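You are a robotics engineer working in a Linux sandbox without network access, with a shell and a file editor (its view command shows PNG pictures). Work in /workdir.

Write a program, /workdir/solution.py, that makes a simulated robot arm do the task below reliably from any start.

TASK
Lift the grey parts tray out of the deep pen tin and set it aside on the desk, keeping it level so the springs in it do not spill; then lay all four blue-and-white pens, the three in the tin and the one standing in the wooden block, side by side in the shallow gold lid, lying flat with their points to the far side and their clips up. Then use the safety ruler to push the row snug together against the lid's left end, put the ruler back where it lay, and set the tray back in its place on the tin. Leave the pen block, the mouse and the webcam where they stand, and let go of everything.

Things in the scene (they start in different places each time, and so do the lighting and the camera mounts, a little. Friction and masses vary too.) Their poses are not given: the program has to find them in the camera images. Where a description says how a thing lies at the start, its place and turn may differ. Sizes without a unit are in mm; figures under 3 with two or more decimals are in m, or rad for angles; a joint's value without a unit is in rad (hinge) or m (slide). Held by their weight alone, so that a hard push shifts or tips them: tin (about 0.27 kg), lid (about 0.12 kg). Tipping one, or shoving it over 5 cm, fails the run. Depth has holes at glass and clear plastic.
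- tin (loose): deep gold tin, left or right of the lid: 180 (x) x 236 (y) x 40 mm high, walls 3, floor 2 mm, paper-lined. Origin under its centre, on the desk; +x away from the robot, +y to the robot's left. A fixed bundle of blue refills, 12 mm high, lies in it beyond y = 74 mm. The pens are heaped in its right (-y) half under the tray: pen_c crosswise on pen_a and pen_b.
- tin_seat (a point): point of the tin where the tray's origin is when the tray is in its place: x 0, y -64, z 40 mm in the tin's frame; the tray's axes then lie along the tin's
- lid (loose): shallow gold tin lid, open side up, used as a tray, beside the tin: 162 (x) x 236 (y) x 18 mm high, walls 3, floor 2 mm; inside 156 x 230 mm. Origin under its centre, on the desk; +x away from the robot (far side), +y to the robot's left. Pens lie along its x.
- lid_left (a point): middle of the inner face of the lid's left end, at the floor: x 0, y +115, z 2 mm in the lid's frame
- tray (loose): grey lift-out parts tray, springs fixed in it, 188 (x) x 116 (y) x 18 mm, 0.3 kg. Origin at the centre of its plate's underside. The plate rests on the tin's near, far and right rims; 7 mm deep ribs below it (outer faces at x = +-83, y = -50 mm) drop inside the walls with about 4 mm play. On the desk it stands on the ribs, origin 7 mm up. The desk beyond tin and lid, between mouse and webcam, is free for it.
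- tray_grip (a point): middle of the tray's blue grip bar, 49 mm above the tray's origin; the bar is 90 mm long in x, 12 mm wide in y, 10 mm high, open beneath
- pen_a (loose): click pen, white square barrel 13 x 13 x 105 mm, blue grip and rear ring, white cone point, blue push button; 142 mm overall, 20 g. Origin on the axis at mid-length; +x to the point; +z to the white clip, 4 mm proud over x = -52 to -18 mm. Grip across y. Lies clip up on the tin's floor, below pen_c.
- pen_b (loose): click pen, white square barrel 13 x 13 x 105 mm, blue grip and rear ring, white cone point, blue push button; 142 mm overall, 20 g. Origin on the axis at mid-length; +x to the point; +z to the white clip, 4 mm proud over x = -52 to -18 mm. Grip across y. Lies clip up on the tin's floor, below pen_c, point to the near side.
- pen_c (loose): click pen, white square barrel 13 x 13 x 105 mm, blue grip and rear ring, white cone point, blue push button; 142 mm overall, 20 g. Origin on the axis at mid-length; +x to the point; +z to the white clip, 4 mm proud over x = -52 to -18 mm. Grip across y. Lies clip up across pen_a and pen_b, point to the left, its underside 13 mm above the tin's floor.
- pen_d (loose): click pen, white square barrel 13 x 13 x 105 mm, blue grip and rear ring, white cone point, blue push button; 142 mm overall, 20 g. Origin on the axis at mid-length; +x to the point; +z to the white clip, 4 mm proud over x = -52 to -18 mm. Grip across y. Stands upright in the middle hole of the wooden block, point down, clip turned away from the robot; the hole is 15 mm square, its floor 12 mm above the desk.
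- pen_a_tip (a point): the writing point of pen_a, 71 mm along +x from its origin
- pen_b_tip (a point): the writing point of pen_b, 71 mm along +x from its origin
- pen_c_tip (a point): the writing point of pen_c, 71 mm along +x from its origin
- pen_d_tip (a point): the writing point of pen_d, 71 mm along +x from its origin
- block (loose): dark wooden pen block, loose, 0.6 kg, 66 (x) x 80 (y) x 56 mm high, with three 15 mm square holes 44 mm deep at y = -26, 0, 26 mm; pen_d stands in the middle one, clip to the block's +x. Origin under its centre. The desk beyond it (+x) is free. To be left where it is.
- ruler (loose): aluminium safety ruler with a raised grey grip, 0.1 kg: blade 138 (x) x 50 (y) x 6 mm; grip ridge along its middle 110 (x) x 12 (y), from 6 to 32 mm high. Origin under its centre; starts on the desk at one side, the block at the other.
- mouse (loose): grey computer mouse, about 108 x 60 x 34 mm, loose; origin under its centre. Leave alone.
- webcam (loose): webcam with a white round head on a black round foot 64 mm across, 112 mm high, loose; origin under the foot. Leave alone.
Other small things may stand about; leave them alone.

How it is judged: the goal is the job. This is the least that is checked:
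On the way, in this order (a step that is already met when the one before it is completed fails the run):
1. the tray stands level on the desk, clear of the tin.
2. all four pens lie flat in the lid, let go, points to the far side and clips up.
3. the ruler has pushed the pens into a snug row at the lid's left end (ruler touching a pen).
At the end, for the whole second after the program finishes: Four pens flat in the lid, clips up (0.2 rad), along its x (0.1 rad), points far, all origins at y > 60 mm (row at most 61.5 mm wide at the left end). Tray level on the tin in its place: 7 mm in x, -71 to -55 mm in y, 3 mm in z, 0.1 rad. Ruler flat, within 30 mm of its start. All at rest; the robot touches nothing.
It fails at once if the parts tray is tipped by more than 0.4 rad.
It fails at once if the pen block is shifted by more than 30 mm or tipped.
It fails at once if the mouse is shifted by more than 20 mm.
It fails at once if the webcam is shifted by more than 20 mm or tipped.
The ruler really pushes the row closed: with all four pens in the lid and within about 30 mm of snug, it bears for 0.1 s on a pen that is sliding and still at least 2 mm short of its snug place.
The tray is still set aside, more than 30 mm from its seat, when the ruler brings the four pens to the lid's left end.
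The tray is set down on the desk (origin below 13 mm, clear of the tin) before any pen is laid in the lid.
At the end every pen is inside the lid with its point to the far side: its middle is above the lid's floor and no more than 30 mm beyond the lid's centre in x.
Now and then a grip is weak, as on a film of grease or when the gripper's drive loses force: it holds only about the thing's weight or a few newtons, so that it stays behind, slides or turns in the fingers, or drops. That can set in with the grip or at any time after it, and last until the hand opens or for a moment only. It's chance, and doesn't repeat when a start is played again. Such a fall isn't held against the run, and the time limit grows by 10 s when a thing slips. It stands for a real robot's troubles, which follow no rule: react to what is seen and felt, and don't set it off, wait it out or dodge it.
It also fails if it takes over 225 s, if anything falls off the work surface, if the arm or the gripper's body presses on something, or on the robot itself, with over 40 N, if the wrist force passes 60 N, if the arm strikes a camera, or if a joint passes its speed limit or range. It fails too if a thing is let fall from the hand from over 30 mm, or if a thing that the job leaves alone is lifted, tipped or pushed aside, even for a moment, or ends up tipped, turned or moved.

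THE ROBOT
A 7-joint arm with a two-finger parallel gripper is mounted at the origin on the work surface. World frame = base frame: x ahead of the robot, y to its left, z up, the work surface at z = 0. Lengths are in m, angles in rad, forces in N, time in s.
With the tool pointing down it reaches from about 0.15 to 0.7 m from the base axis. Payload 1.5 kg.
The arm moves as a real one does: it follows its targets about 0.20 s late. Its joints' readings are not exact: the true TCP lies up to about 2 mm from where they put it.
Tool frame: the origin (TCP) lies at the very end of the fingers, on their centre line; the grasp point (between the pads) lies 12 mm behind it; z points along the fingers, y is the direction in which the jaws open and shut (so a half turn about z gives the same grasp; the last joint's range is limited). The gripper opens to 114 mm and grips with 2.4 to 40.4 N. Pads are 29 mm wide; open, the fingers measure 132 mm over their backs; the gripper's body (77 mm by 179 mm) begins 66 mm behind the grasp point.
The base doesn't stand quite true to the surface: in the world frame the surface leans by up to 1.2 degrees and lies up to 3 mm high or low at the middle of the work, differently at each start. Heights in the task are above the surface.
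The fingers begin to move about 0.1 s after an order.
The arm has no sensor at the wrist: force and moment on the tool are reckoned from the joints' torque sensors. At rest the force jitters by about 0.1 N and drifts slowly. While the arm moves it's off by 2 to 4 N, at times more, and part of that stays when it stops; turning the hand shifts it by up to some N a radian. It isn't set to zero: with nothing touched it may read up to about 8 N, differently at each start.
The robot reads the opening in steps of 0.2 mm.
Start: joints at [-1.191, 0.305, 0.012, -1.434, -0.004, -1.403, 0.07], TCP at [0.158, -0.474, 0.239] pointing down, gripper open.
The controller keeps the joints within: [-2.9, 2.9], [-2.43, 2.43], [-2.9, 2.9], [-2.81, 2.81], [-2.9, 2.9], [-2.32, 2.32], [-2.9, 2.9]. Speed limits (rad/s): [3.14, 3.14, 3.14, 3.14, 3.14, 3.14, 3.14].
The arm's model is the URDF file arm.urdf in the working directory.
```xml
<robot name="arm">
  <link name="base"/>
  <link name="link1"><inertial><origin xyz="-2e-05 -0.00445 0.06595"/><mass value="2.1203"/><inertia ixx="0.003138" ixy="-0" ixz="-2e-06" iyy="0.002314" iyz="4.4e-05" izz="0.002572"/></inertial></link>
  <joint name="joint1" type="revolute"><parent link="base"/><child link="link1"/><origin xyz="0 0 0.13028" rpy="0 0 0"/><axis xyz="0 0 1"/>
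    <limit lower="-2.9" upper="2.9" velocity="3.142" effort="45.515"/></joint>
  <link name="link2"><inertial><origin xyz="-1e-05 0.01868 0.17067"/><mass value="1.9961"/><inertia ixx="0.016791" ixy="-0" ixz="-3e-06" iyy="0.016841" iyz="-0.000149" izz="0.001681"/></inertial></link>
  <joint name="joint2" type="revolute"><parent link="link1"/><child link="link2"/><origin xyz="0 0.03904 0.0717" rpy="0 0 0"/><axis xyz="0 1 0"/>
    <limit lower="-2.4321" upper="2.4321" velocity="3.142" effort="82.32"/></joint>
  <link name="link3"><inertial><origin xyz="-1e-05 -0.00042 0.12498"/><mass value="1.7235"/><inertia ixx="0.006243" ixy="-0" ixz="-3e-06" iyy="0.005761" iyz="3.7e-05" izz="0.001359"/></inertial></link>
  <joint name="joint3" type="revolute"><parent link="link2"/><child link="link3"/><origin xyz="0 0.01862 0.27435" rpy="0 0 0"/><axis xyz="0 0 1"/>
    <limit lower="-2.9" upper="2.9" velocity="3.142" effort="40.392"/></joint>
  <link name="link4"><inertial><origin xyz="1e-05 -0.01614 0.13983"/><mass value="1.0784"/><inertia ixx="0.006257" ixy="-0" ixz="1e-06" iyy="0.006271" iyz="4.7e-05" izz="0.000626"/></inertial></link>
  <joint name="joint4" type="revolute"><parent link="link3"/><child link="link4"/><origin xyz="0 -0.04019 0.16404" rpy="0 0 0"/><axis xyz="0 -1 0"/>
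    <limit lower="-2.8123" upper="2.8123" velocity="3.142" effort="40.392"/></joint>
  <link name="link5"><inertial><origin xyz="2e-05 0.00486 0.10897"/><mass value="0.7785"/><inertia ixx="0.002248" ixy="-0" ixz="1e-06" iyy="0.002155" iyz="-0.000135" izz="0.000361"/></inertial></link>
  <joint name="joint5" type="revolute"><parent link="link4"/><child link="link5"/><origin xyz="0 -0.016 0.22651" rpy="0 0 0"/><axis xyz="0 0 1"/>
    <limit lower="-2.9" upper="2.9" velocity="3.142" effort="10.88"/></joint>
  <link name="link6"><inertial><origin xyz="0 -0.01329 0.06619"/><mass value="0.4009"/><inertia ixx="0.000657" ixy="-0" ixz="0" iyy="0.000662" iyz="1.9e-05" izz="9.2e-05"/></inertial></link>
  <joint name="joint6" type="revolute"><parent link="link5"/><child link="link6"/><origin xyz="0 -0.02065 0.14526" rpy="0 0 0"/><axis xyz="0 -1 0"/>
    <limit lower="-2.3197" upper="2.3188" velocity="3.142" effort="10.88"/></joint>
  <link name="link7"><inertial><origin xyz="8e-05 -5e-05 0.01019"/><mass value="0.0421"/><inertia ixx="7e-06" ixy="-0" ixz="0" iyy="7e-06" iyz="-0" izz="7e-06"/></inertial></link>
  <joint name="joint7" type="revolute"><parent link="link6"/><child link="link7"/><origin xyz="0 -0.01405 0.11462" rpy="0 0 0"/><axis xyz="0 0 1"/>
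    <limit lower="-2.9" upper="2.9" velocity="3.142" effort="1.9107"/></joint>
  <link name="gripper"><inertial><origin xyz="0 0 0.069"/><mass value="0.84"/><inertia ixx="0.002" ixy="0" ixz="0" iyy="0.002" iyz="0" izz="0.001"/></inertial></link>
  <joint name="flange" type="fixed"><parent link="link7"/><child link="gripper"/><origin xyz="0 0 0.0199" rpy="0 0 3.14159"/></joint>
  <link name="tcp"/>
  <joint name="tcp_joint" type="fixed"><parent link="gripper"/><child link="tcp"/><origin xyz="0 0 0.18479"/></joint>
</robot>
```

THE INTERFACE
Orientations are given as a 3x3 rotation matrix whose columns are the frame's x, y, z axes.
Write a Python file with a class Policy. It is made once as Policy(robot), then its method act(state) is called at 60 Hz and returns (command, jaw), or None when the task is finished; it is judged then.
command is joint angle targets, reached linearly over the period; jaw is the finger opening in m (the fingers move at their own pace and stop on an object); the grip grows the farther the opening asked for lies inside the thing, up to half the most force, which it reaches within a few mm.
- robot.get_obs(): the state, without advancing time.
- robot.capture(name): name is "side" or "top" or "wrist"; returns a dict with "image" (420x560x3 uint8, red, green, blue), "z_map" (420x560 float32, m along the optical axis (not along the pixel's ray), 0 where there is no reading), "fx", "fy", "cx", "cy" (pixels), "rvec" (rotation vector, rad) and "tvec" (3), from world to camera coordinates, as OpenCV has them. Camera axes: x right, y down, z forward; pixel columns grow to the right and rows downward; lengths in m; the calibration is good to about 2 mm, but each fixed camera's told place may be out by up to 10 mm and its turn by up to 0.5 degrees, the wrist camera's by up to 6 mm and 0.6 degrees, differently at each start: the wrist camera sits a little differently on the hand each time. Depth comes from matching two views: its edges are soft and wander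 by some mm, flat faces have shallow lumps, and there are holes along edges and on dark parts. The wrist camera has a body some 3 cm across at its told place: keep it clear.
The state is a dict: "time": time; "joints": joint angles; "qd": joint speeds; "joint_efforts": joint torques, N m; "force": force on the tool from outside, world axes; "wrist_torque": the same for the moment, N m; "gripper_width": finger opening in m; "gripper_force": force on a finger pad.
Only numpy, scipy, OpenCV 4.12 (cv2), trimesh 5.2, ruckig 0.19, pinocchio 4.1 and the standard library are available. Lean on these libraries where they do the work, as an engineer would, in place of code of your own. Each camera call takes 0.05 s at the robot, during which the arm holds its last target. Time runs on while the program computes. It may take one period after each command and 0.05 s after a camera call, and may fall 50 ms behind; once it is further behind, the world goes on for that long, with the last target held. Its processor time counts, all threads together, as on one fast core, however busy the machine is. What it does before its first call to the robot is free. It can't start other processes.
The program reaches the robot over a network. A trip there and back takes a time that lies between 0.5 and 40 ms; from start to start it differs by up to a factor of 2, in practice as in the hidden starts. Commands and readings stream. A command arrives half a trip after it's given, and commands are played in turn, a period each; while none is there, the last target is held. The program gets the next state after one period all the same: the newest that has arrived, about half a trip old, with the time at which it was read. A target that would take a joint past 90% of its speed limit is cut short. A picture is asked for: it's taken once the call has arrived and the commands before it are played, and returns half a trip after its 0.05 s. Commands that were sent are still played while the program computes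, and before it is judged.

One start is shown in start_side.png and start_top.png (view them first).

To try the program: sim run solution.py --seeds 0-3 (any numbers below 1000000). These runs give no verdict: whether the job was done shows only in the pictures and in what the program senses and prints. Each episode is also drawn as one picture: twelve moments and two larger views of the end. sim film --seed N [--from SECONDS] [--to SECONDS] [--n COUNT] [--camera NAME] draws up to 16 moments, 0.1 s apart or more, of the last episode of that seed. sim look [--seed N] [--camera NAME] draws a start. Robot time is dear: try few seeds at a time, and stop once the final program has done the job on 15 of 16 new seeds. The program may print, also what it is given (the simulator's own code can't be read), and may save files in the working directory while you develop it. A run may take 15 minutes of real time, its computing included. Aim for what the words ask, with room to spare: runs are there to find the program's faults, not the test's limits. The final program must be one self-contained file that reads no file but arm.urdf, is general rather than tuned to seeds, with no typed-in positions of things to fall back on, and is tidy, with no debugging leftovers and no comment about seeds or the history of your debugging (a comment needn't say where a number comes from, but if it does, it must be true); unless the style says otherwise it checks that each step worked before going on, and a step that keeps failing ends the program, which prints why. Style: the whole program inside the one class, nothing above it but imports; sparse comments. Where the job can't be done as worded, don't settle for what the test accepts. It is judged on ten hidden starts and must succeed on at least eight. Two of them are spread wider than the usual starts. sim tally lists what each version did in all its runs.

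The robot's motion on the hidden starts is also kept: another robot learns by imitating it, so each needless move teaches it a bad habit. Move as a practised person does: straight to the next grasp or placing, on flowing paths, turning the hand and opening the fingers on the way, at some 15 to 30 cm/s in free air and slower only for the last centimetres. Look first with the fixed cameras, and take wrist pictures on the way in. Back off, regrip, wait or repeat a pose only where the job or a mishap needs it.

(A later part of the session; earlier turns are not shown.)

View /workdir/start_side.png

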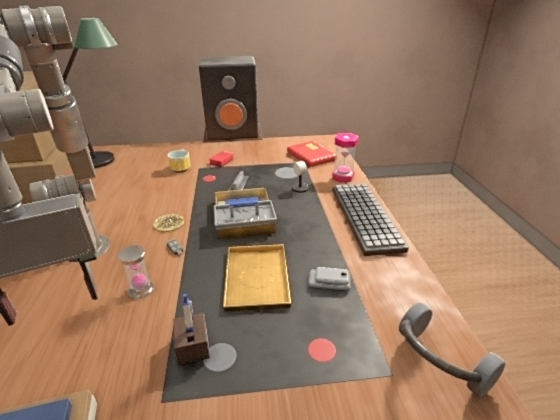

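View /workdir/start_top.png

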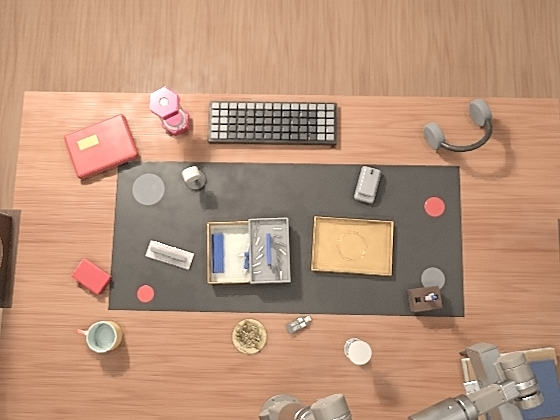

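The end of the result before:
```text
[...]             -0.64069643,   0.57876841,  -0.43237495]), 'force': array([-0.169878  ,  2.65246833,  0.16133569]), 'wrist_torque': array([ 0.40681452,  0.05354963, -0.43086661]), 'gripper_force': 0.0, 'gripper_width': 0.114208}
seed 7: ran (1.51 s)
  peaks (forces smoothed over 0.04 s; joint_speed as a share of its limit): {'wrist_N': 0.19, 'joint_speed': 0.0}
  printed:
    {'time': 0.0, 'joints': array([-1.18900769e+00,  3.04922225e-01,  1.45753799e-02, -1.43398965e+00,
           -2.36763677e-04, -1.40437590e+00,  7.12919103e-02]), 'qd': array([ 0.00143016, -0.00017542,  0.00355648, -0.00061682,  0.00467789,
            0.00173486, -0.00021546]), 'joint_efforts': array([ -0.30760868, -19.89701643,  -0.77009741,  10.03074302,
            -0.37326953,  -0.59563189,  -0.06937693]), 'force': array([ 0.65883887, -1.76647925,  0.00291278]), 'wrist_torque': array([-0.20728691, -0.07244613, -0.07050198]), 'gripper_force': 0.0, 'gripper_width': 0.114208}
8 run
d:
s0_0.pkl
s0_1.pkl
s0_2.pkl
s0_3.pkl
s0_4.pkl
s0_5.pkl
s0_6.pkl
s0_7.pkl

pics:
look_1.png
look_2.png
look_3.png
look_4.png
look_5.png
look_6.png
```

```bash
cd /workdir; cat > an0.py <<'E'
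import numpy as np,pickle,cv2,pinocchio as pin
np.set_printoptions(precision=4,suppress=True,linewidth=150)
m=pin.buildModelFromUrdf('arm.urdf');D=m.createData();f=m.getFrameId('tcp')
def pts(c):
    R=cv2.Rodrigues(np.array(c['rvec']))[0];t=np.array(c['tvec']).ravel()
    v,u=np.mgrid[:420,:560];z=c['z_map']
    P=np.dstack([(u-c['cx'])/c['fx']*z,(v-c['cy'])/c['fy']*z,z])
    return (P-t)@R,R,-R.T@t
for k in range(8):
    d=pickle.load(open(f'd/s0_{k}.pkl','rb'))
    pin.framesForwardKinematics(m,D,d['st']['joints']);T=D.oMf[f]
    for n in ('top','side','wrist'):
        c=d[n];P,R,o=pts(c)
        if k<2: print(n,c['fx'],c['fy'],c['cx'],c['cy'],o,R[2])
        if n=='wrist' and k<3: print(T.rotation,T.translation,'cam in tool',T.rotation.T@(o-T.translation),'\n',T.rotation.T@R.T)
d=pickle.load(open(f'd/s0_0.pkl','rb'))
ims=[]
for n in ('top','side','wrist'):
    P,_,_=pts(d[n]);h=cv2.applyColorMap(np.clip((P[...,2]+.02)/.12*255,0,255).astype('u1'),cv2.COLORMAP_TURBO);h[d[n]['z_map']==0]=0
    ims.append(np.vstack([d[n]['image'][...,::-1],h]))
cv2.imwrite('m.png',np.hstack(ims))
a=ims[0];cv2.imwrite('m2.png',cv2.resize(np.vstack([a[150:330,100:480],a[570:750,100:480]]),None,fx=4,fy=4,interpolation=cv2.INTER_CUBIC))
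E
python3 an0.py
```

View /workdir/m.png

View /workdir/m2.png

```text
top 550.9110858460319 550.9110858460319 284.06145523256436 214.69239968817664 [ 0.3262 -0.008   1.6706] [ 0.1703 -0.0032 -0.9854]
side 376.2800551389748 376.2800551389748 282.2907165221038 209.73260446906568 [ 0.4649 -0.9721  0.688 ] [ 0.1249  0.8367 -0.5333]
wrist 337.31930043956 337.31930043956 280.58688857224314 214.08449260132073 [ 0.1911 -0.5331  0.4009] [-0.0762  0.2364 -0.9687]
[[ 0.3214 -0.9469  0.0021]
 [-0.9469 -0.3214  0.006 ]
 [-0.005  -0.0039 -1.    ]] [ 0.1608 -0.4716  0.2365] cam in tool [ 0.0671 -0.0095 -0.1646] 
 [[-0.0005 -0.9699 -0.2436]
 [ 1.     -0.0005 -0.0001]
 [-0.     -0.2436  0.9699]]
top 550.9110858460319 550.9110858460319 284.06145523256436 214.69239968817664 [0.3447 0.002  1.6663] [ 0.1509  0.0034 -0.9885]
side 376.2800551389748 376.2800551389748 282.2907165221038 209.73260446906568 [ 0.4813 -0.9681  0.6827] [ 0.0998  0.8418 -0.5304]
wrist 337.31930043956 337.31930043956 280.58688857224314 214.08449260132073 [ 0.189  -0.5338  0.4008] [-0.074   0.2374 -0.9686]
[[ 0.3182 -0.948   0.0034]
 [-0.948  -0.3181  0.0065]
 [-0.0051 -0.0053 -1.    ]] [ 0.1592 -0.4721  0.2365] cam in tool [ 0.0672 -0.0095 -0.1646] 
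 [[-0.0007 -0.9699 -0.2436]
 [ 1.     -0.0007 -0.0003]
 [ 0.0001 -0.2436  0.9699]]
[[ 0.3227 -0.9465  0.003 ]
 [-0.9465 -0.3227  0.0035]
 [-0.0023 -0.0039 -1.    ]] [ 0.1611 -0.4724  0.2365] cam in tool [ 0.0671 -0.0096 -0.1646] 
 [[-0.0005 -0.9699 -0.2436]
 [ 1.     -0.0004 -0.0002]
 [ 0.     -0.2436  0.9699]]
```

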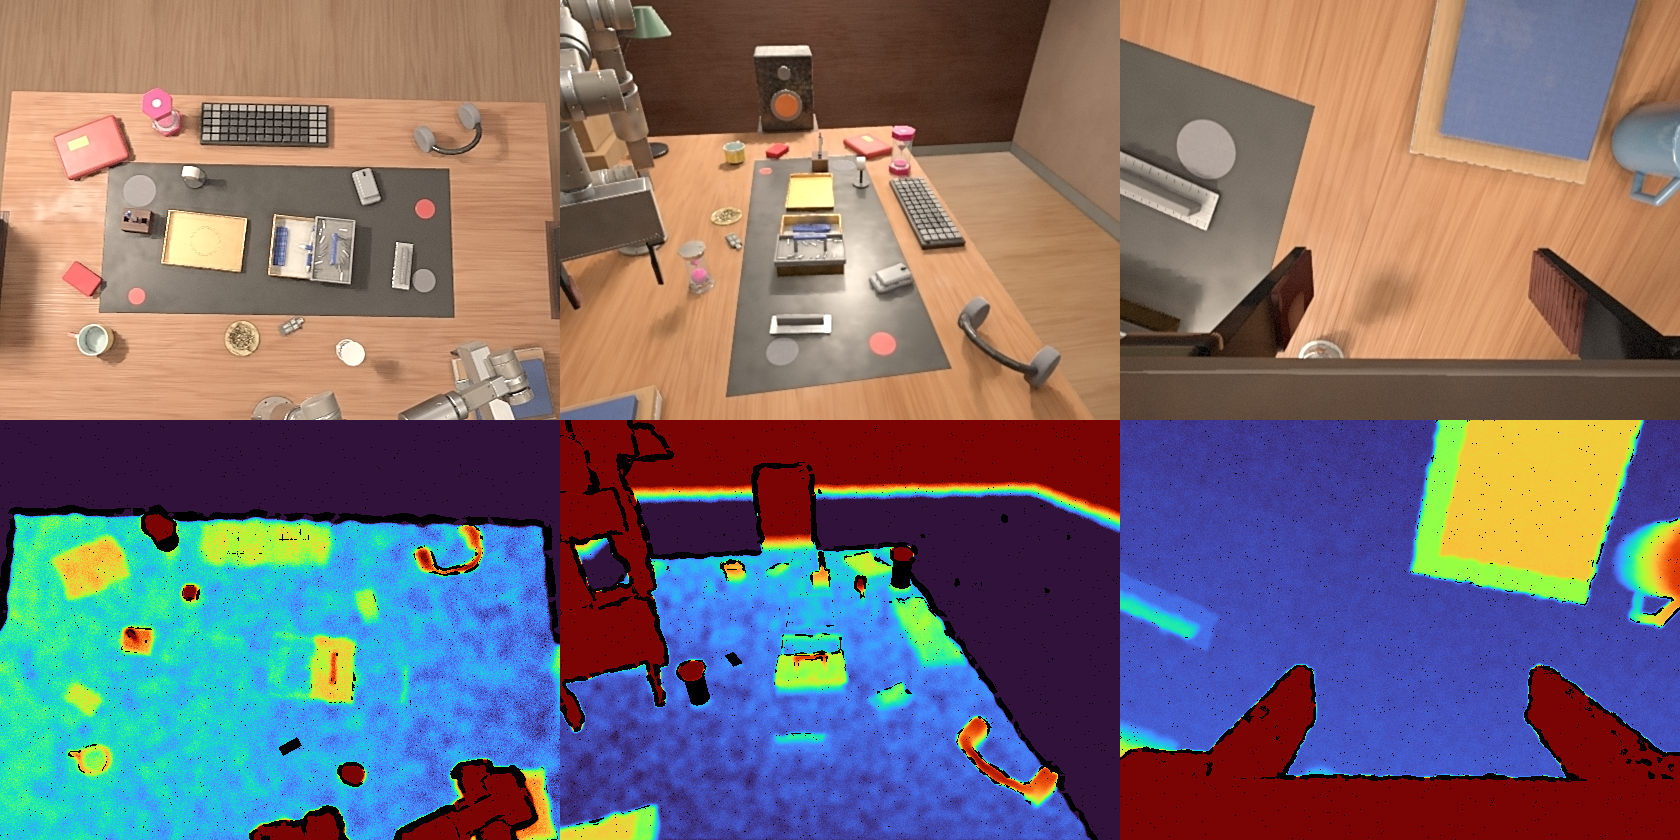

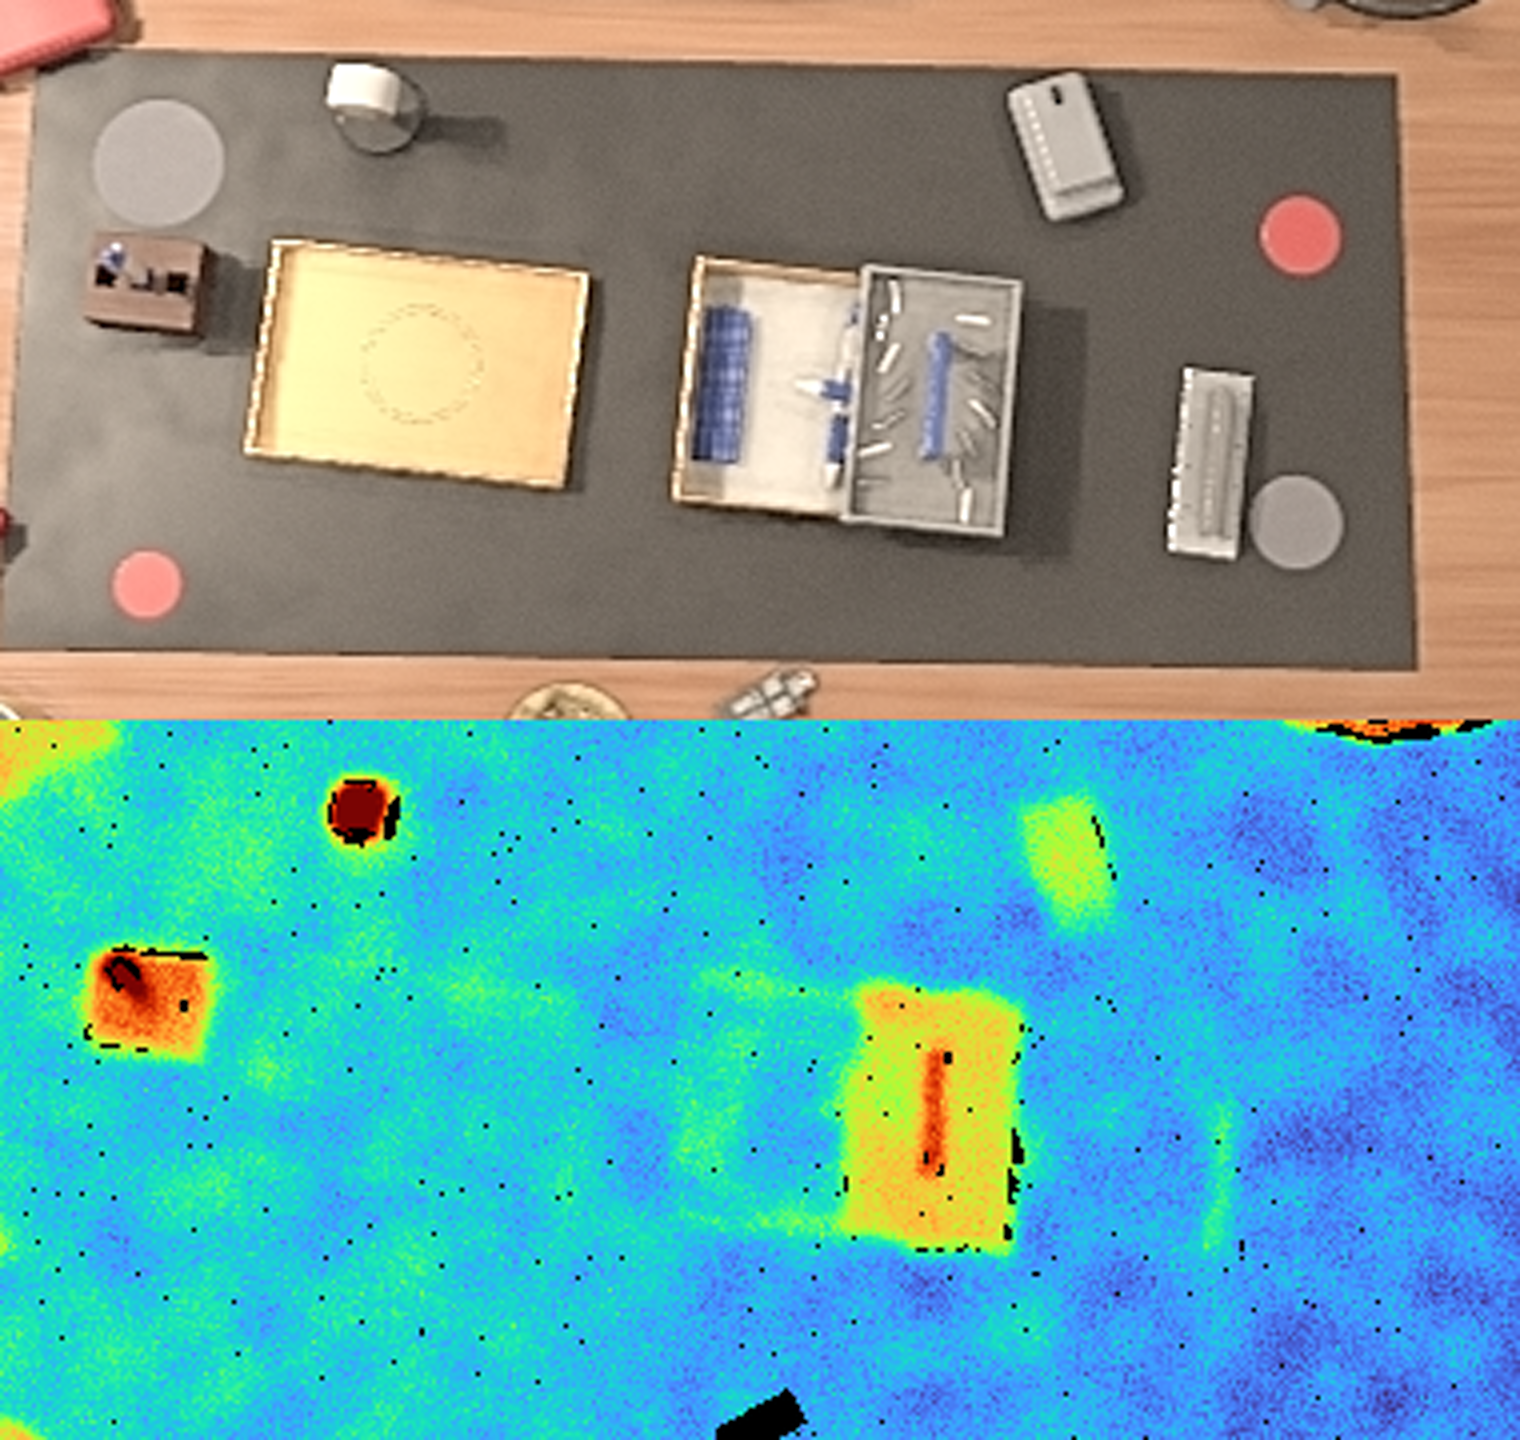

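```bash
cd /workdir; cat > an1.py <<'E'
exec(open('an0.py').read().split('for k in')[0])
out=[];fi=[]
for k in range(8):
    d=pickle.load(open(f'd/s0_{k}.pkl','rb'))
    c=d['top'];P,R,o=pts(c)
    s=.002
    X,Y=np.meshgrid(np.arange(.95,.15,-s),np.arange(.7,-.7,-s),indexing='ij')
    Q=(np.dstack([X,Y,X*0+.02])-o)@R.T
    im=cv2.remap(c['image'][...,::-1],(Q[...,0]/Q[...,2]*c['fx']+c['cx']).astype('f4'),(Q[...,1]/Q[...,2]*c['fy']+c['cy']).astype('f4'),cv2.INTER_CUBIC)
    for x in np.arange(.2,.95,.1):
        r=int((.95-x)/s);im[r,::4]=(0,255,0);cv2.putText(im,'%.1f'%x,(0,r),0,.4,(0,0,0))
    for y in np.arange(-.6,.7,.1):
        r=int((.7-y)/s);im[::4,r]=(0,255,0);cv2.putText(im,'%.1f'%y,(r,10),0,.4,(0,0,0))
    out.append(im)
    fi.append(cv2.resize(d['wrist']['image'][230:380,100:500,::-1],None,fx=2,fy=2,interpolation=cv2.INTER_CUBIC))
cv2.imwrite('m.png',np.vstack([np.hstack(out[i:i+2]) for i in range(0,8,2)]))
cv2.imwrite('m2.png',np.vstack([np.hstack(fi[i:i+2]) for i in range(0,8,2)]))
E
python3 an1.py
```

View /workdir/m.png

View /workdir/m2.png

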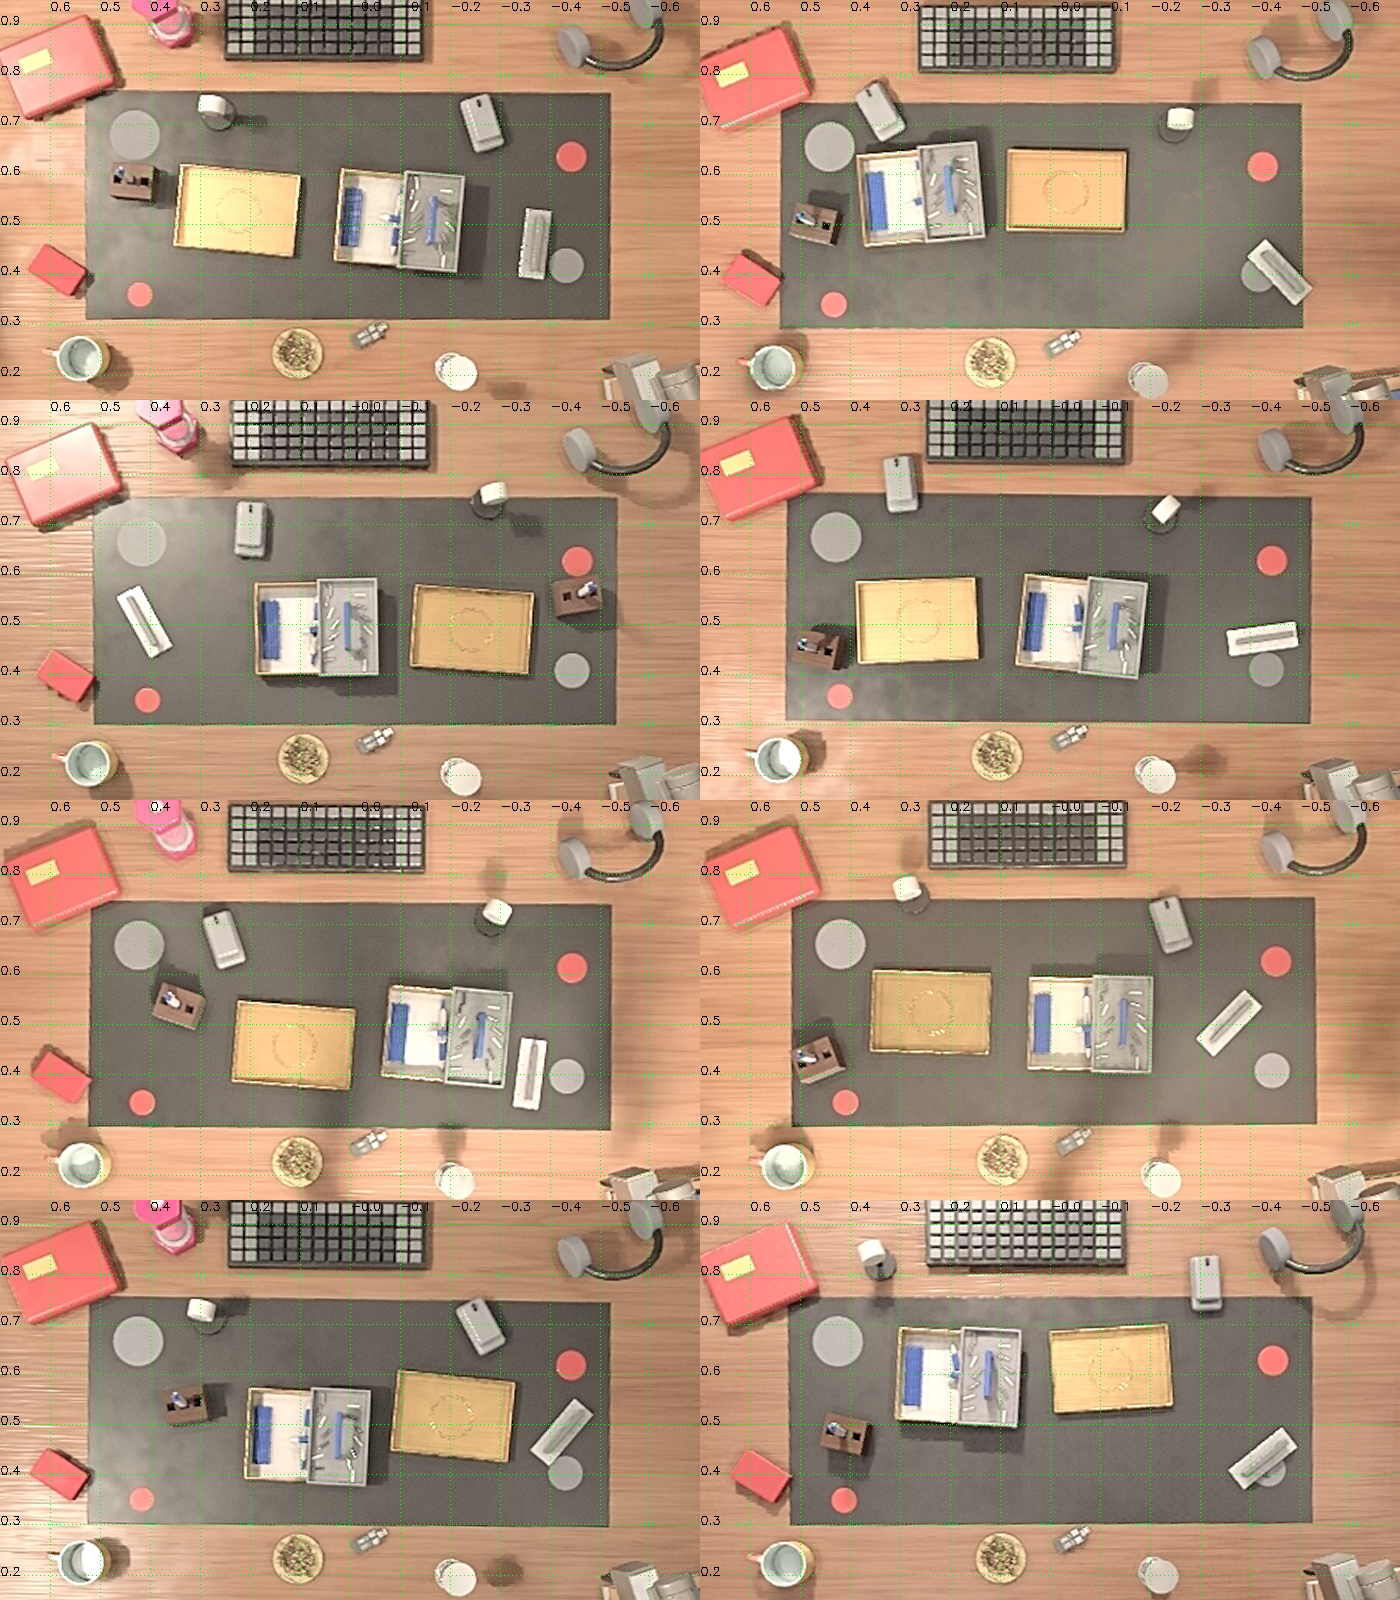

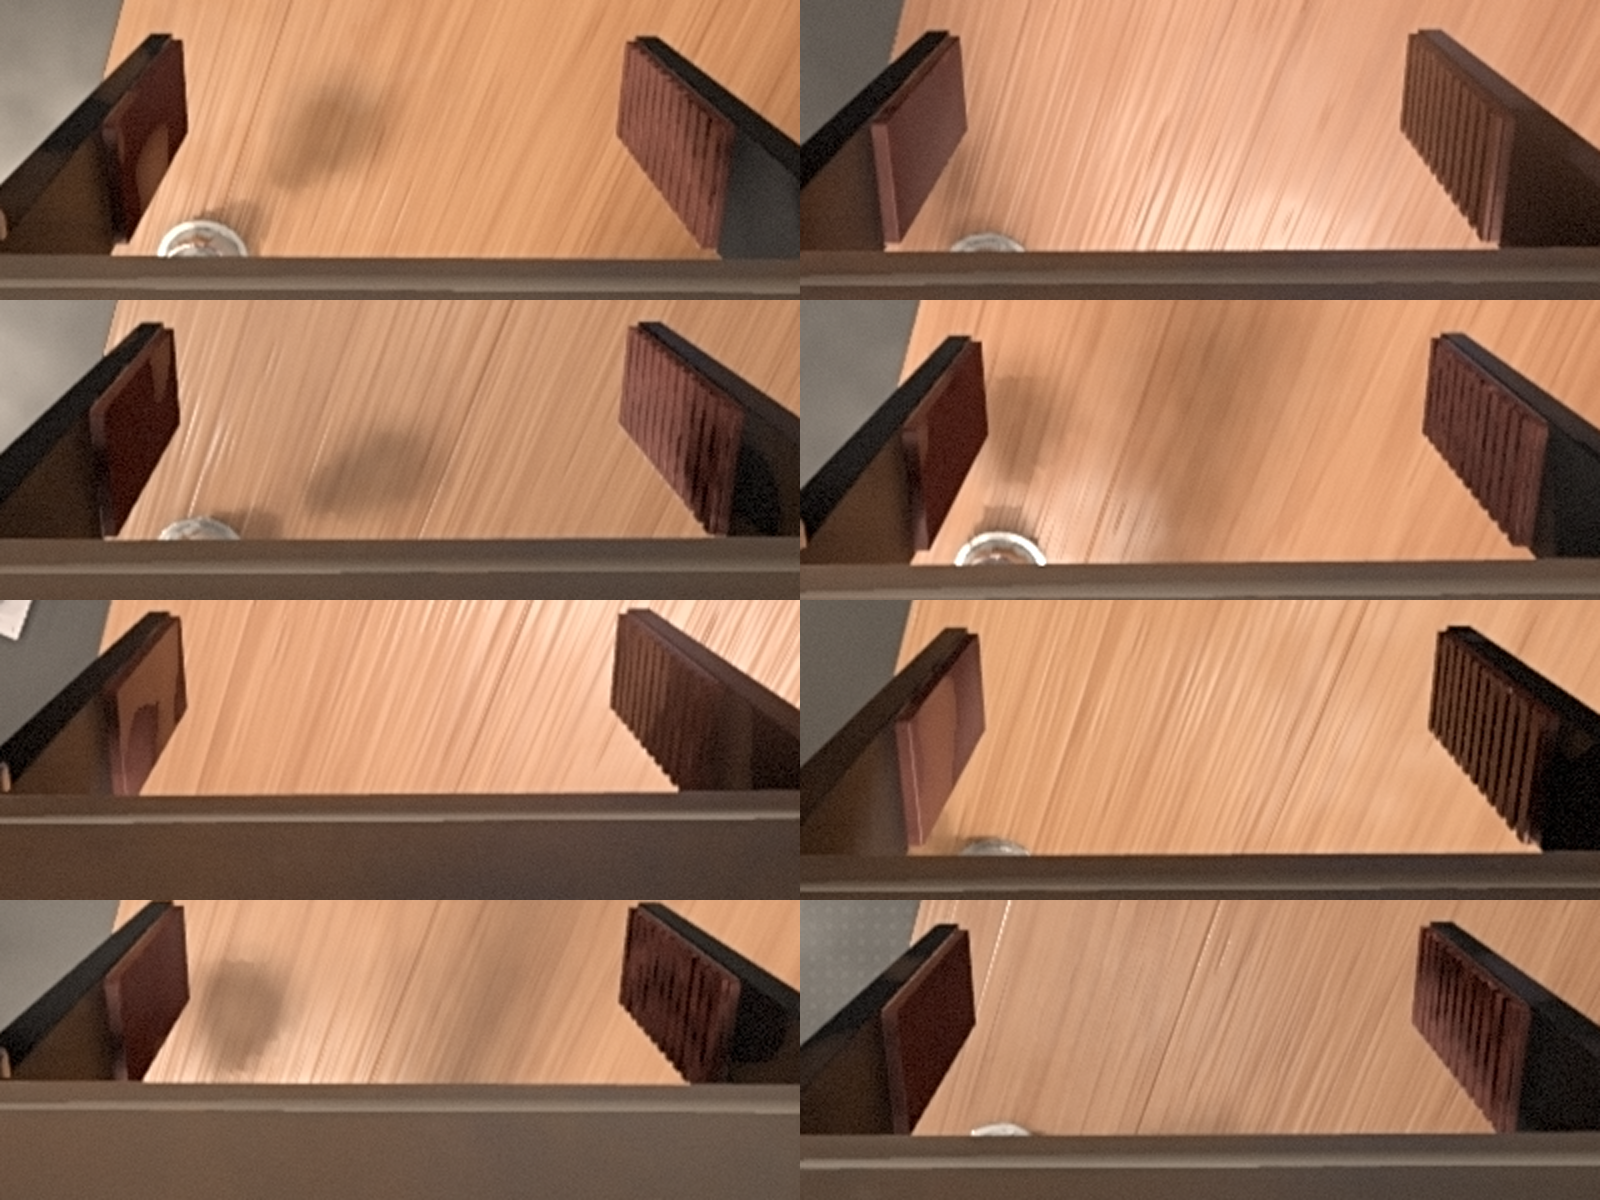

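```bash
cd /workdir; cat > an2.py <<'E'
exec(open('an0.py').read().split('for k in')[0])
out=[];fi=[]
for k in range(8):
    d=pickle.load(open(f'd/s0_{k}.pkl','rb'))
    c=d['top'];P,R,o=pts(c)
    ok=(c['z_map']>0)&(abs(P[...,1])<.55)&(P[...,0]>.2)&(P[...,0]<.8)
    p=P[ok];A=np.c_[p[:,:2],np.ones(len(p))];w=np.ones(len(p),bool)
    for t in (.03,.015,.008,.006,.006):
        pl=np.linalg.lstsq(A[w],p[w,2],rcond=None)[0];w=abs(A@pl-p[:,2])<t
    print(pl,(A@pl-p[:,2])[w].std(),end=' ')
    H=P[...,2]-P[...,:2]@pl[:2]-pl[2]
    lab=cv2.cvtColor(c['image'],cv2.COLOR_RGB2LAB).astype('f4')
    hsv=cv2.cvtColor(c['image'],cv2.COLOR_RGB2HSV)
    f_=lambda a,l,h:cv2.applyColorMap(np.clip((a-l)/(h-l)*255,0,255).astype('u1'),cv2.COLORMAP_TURBO)[140:370,90:490]
    out.append(np.hstack([f_(H,-.01,.1),f_(hsv[...,0].astype('f4'),0,30),f_(hsv[...,1].astype('f4'),0,160),f_(lab[...,0],0,255)]))
    c=d['wrist'];P,R,o=pts(c)
    p=P[:240][c['z_map'][:240]>0];p=p[p[:,2]<.02];A=np.c_[p[:,:2],np.ones(len(p))];w=np.ones(len(p),bool)
    for t in (.01,.005,.003,.002,.002):
        pl=np.linalg.lstsq(A[w],p[w,2],rcond=None)[0];w=abs(A@pl-p[:,2])<t
    print(pl,(A@pl-p[:,2])[w].std())
    im=c['image'][...,::-1]
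    if k<3: fi.append(np.hstack([cv2.resize(im[235:365,u:u+100],None,fx=4,fy=4,interpolation=cv2.INTER_CUBIC) for u in (115,395)]))
cv2.imwrite('m.png',np.vstack(out))
cv2.imwrite('m2.png',(255*(np.vstack(fi)/255.)**.6).astype('u1'))
E
python3 an2.py
```

View /workdir/m.png

View /workdir/m2.png

```text
[0.0058 0.0148 0.0084] 0.003197698559587777 [-0.0016  0.016  -0.0033] 0.0008339877707168198
[-0.0192  0.0054  0.0057] 0.003202049671402113 [-0.0161  0.0059  0.0149] 0.0008168820001509108
[ 0.0155  0.0001 -0.009 ] 0.003219646218943645 [ 0.0226  0.0142 -0.01  ] 0.0008385388133793288
[-0.0063  0.0137  0.0109] 0.0032039801997376873 [0.006  0.0196 0.0082] 0.0008286374939729193
[-0.0161 -0.005   0.0081] 0.0032207051236068035 [-0.0116  0.0038  0.0108] 0.0008238371311862184
[-0.0149 -0.0029  0.0091] 0.003203628339529025 [-0.0131  0.0112  0.0195] 0.000813882297027459
[-0.0011  0.0175 -0.0073] 0.0031661983442089537 [-0.0017  0.0207  0.0001] 0.0008324609934206347
[ 0.0158  0.0158 -0.0128] 0.0032167068282435824 [0.0044 0.0252 0.0001] 0.0008352710820475557
```

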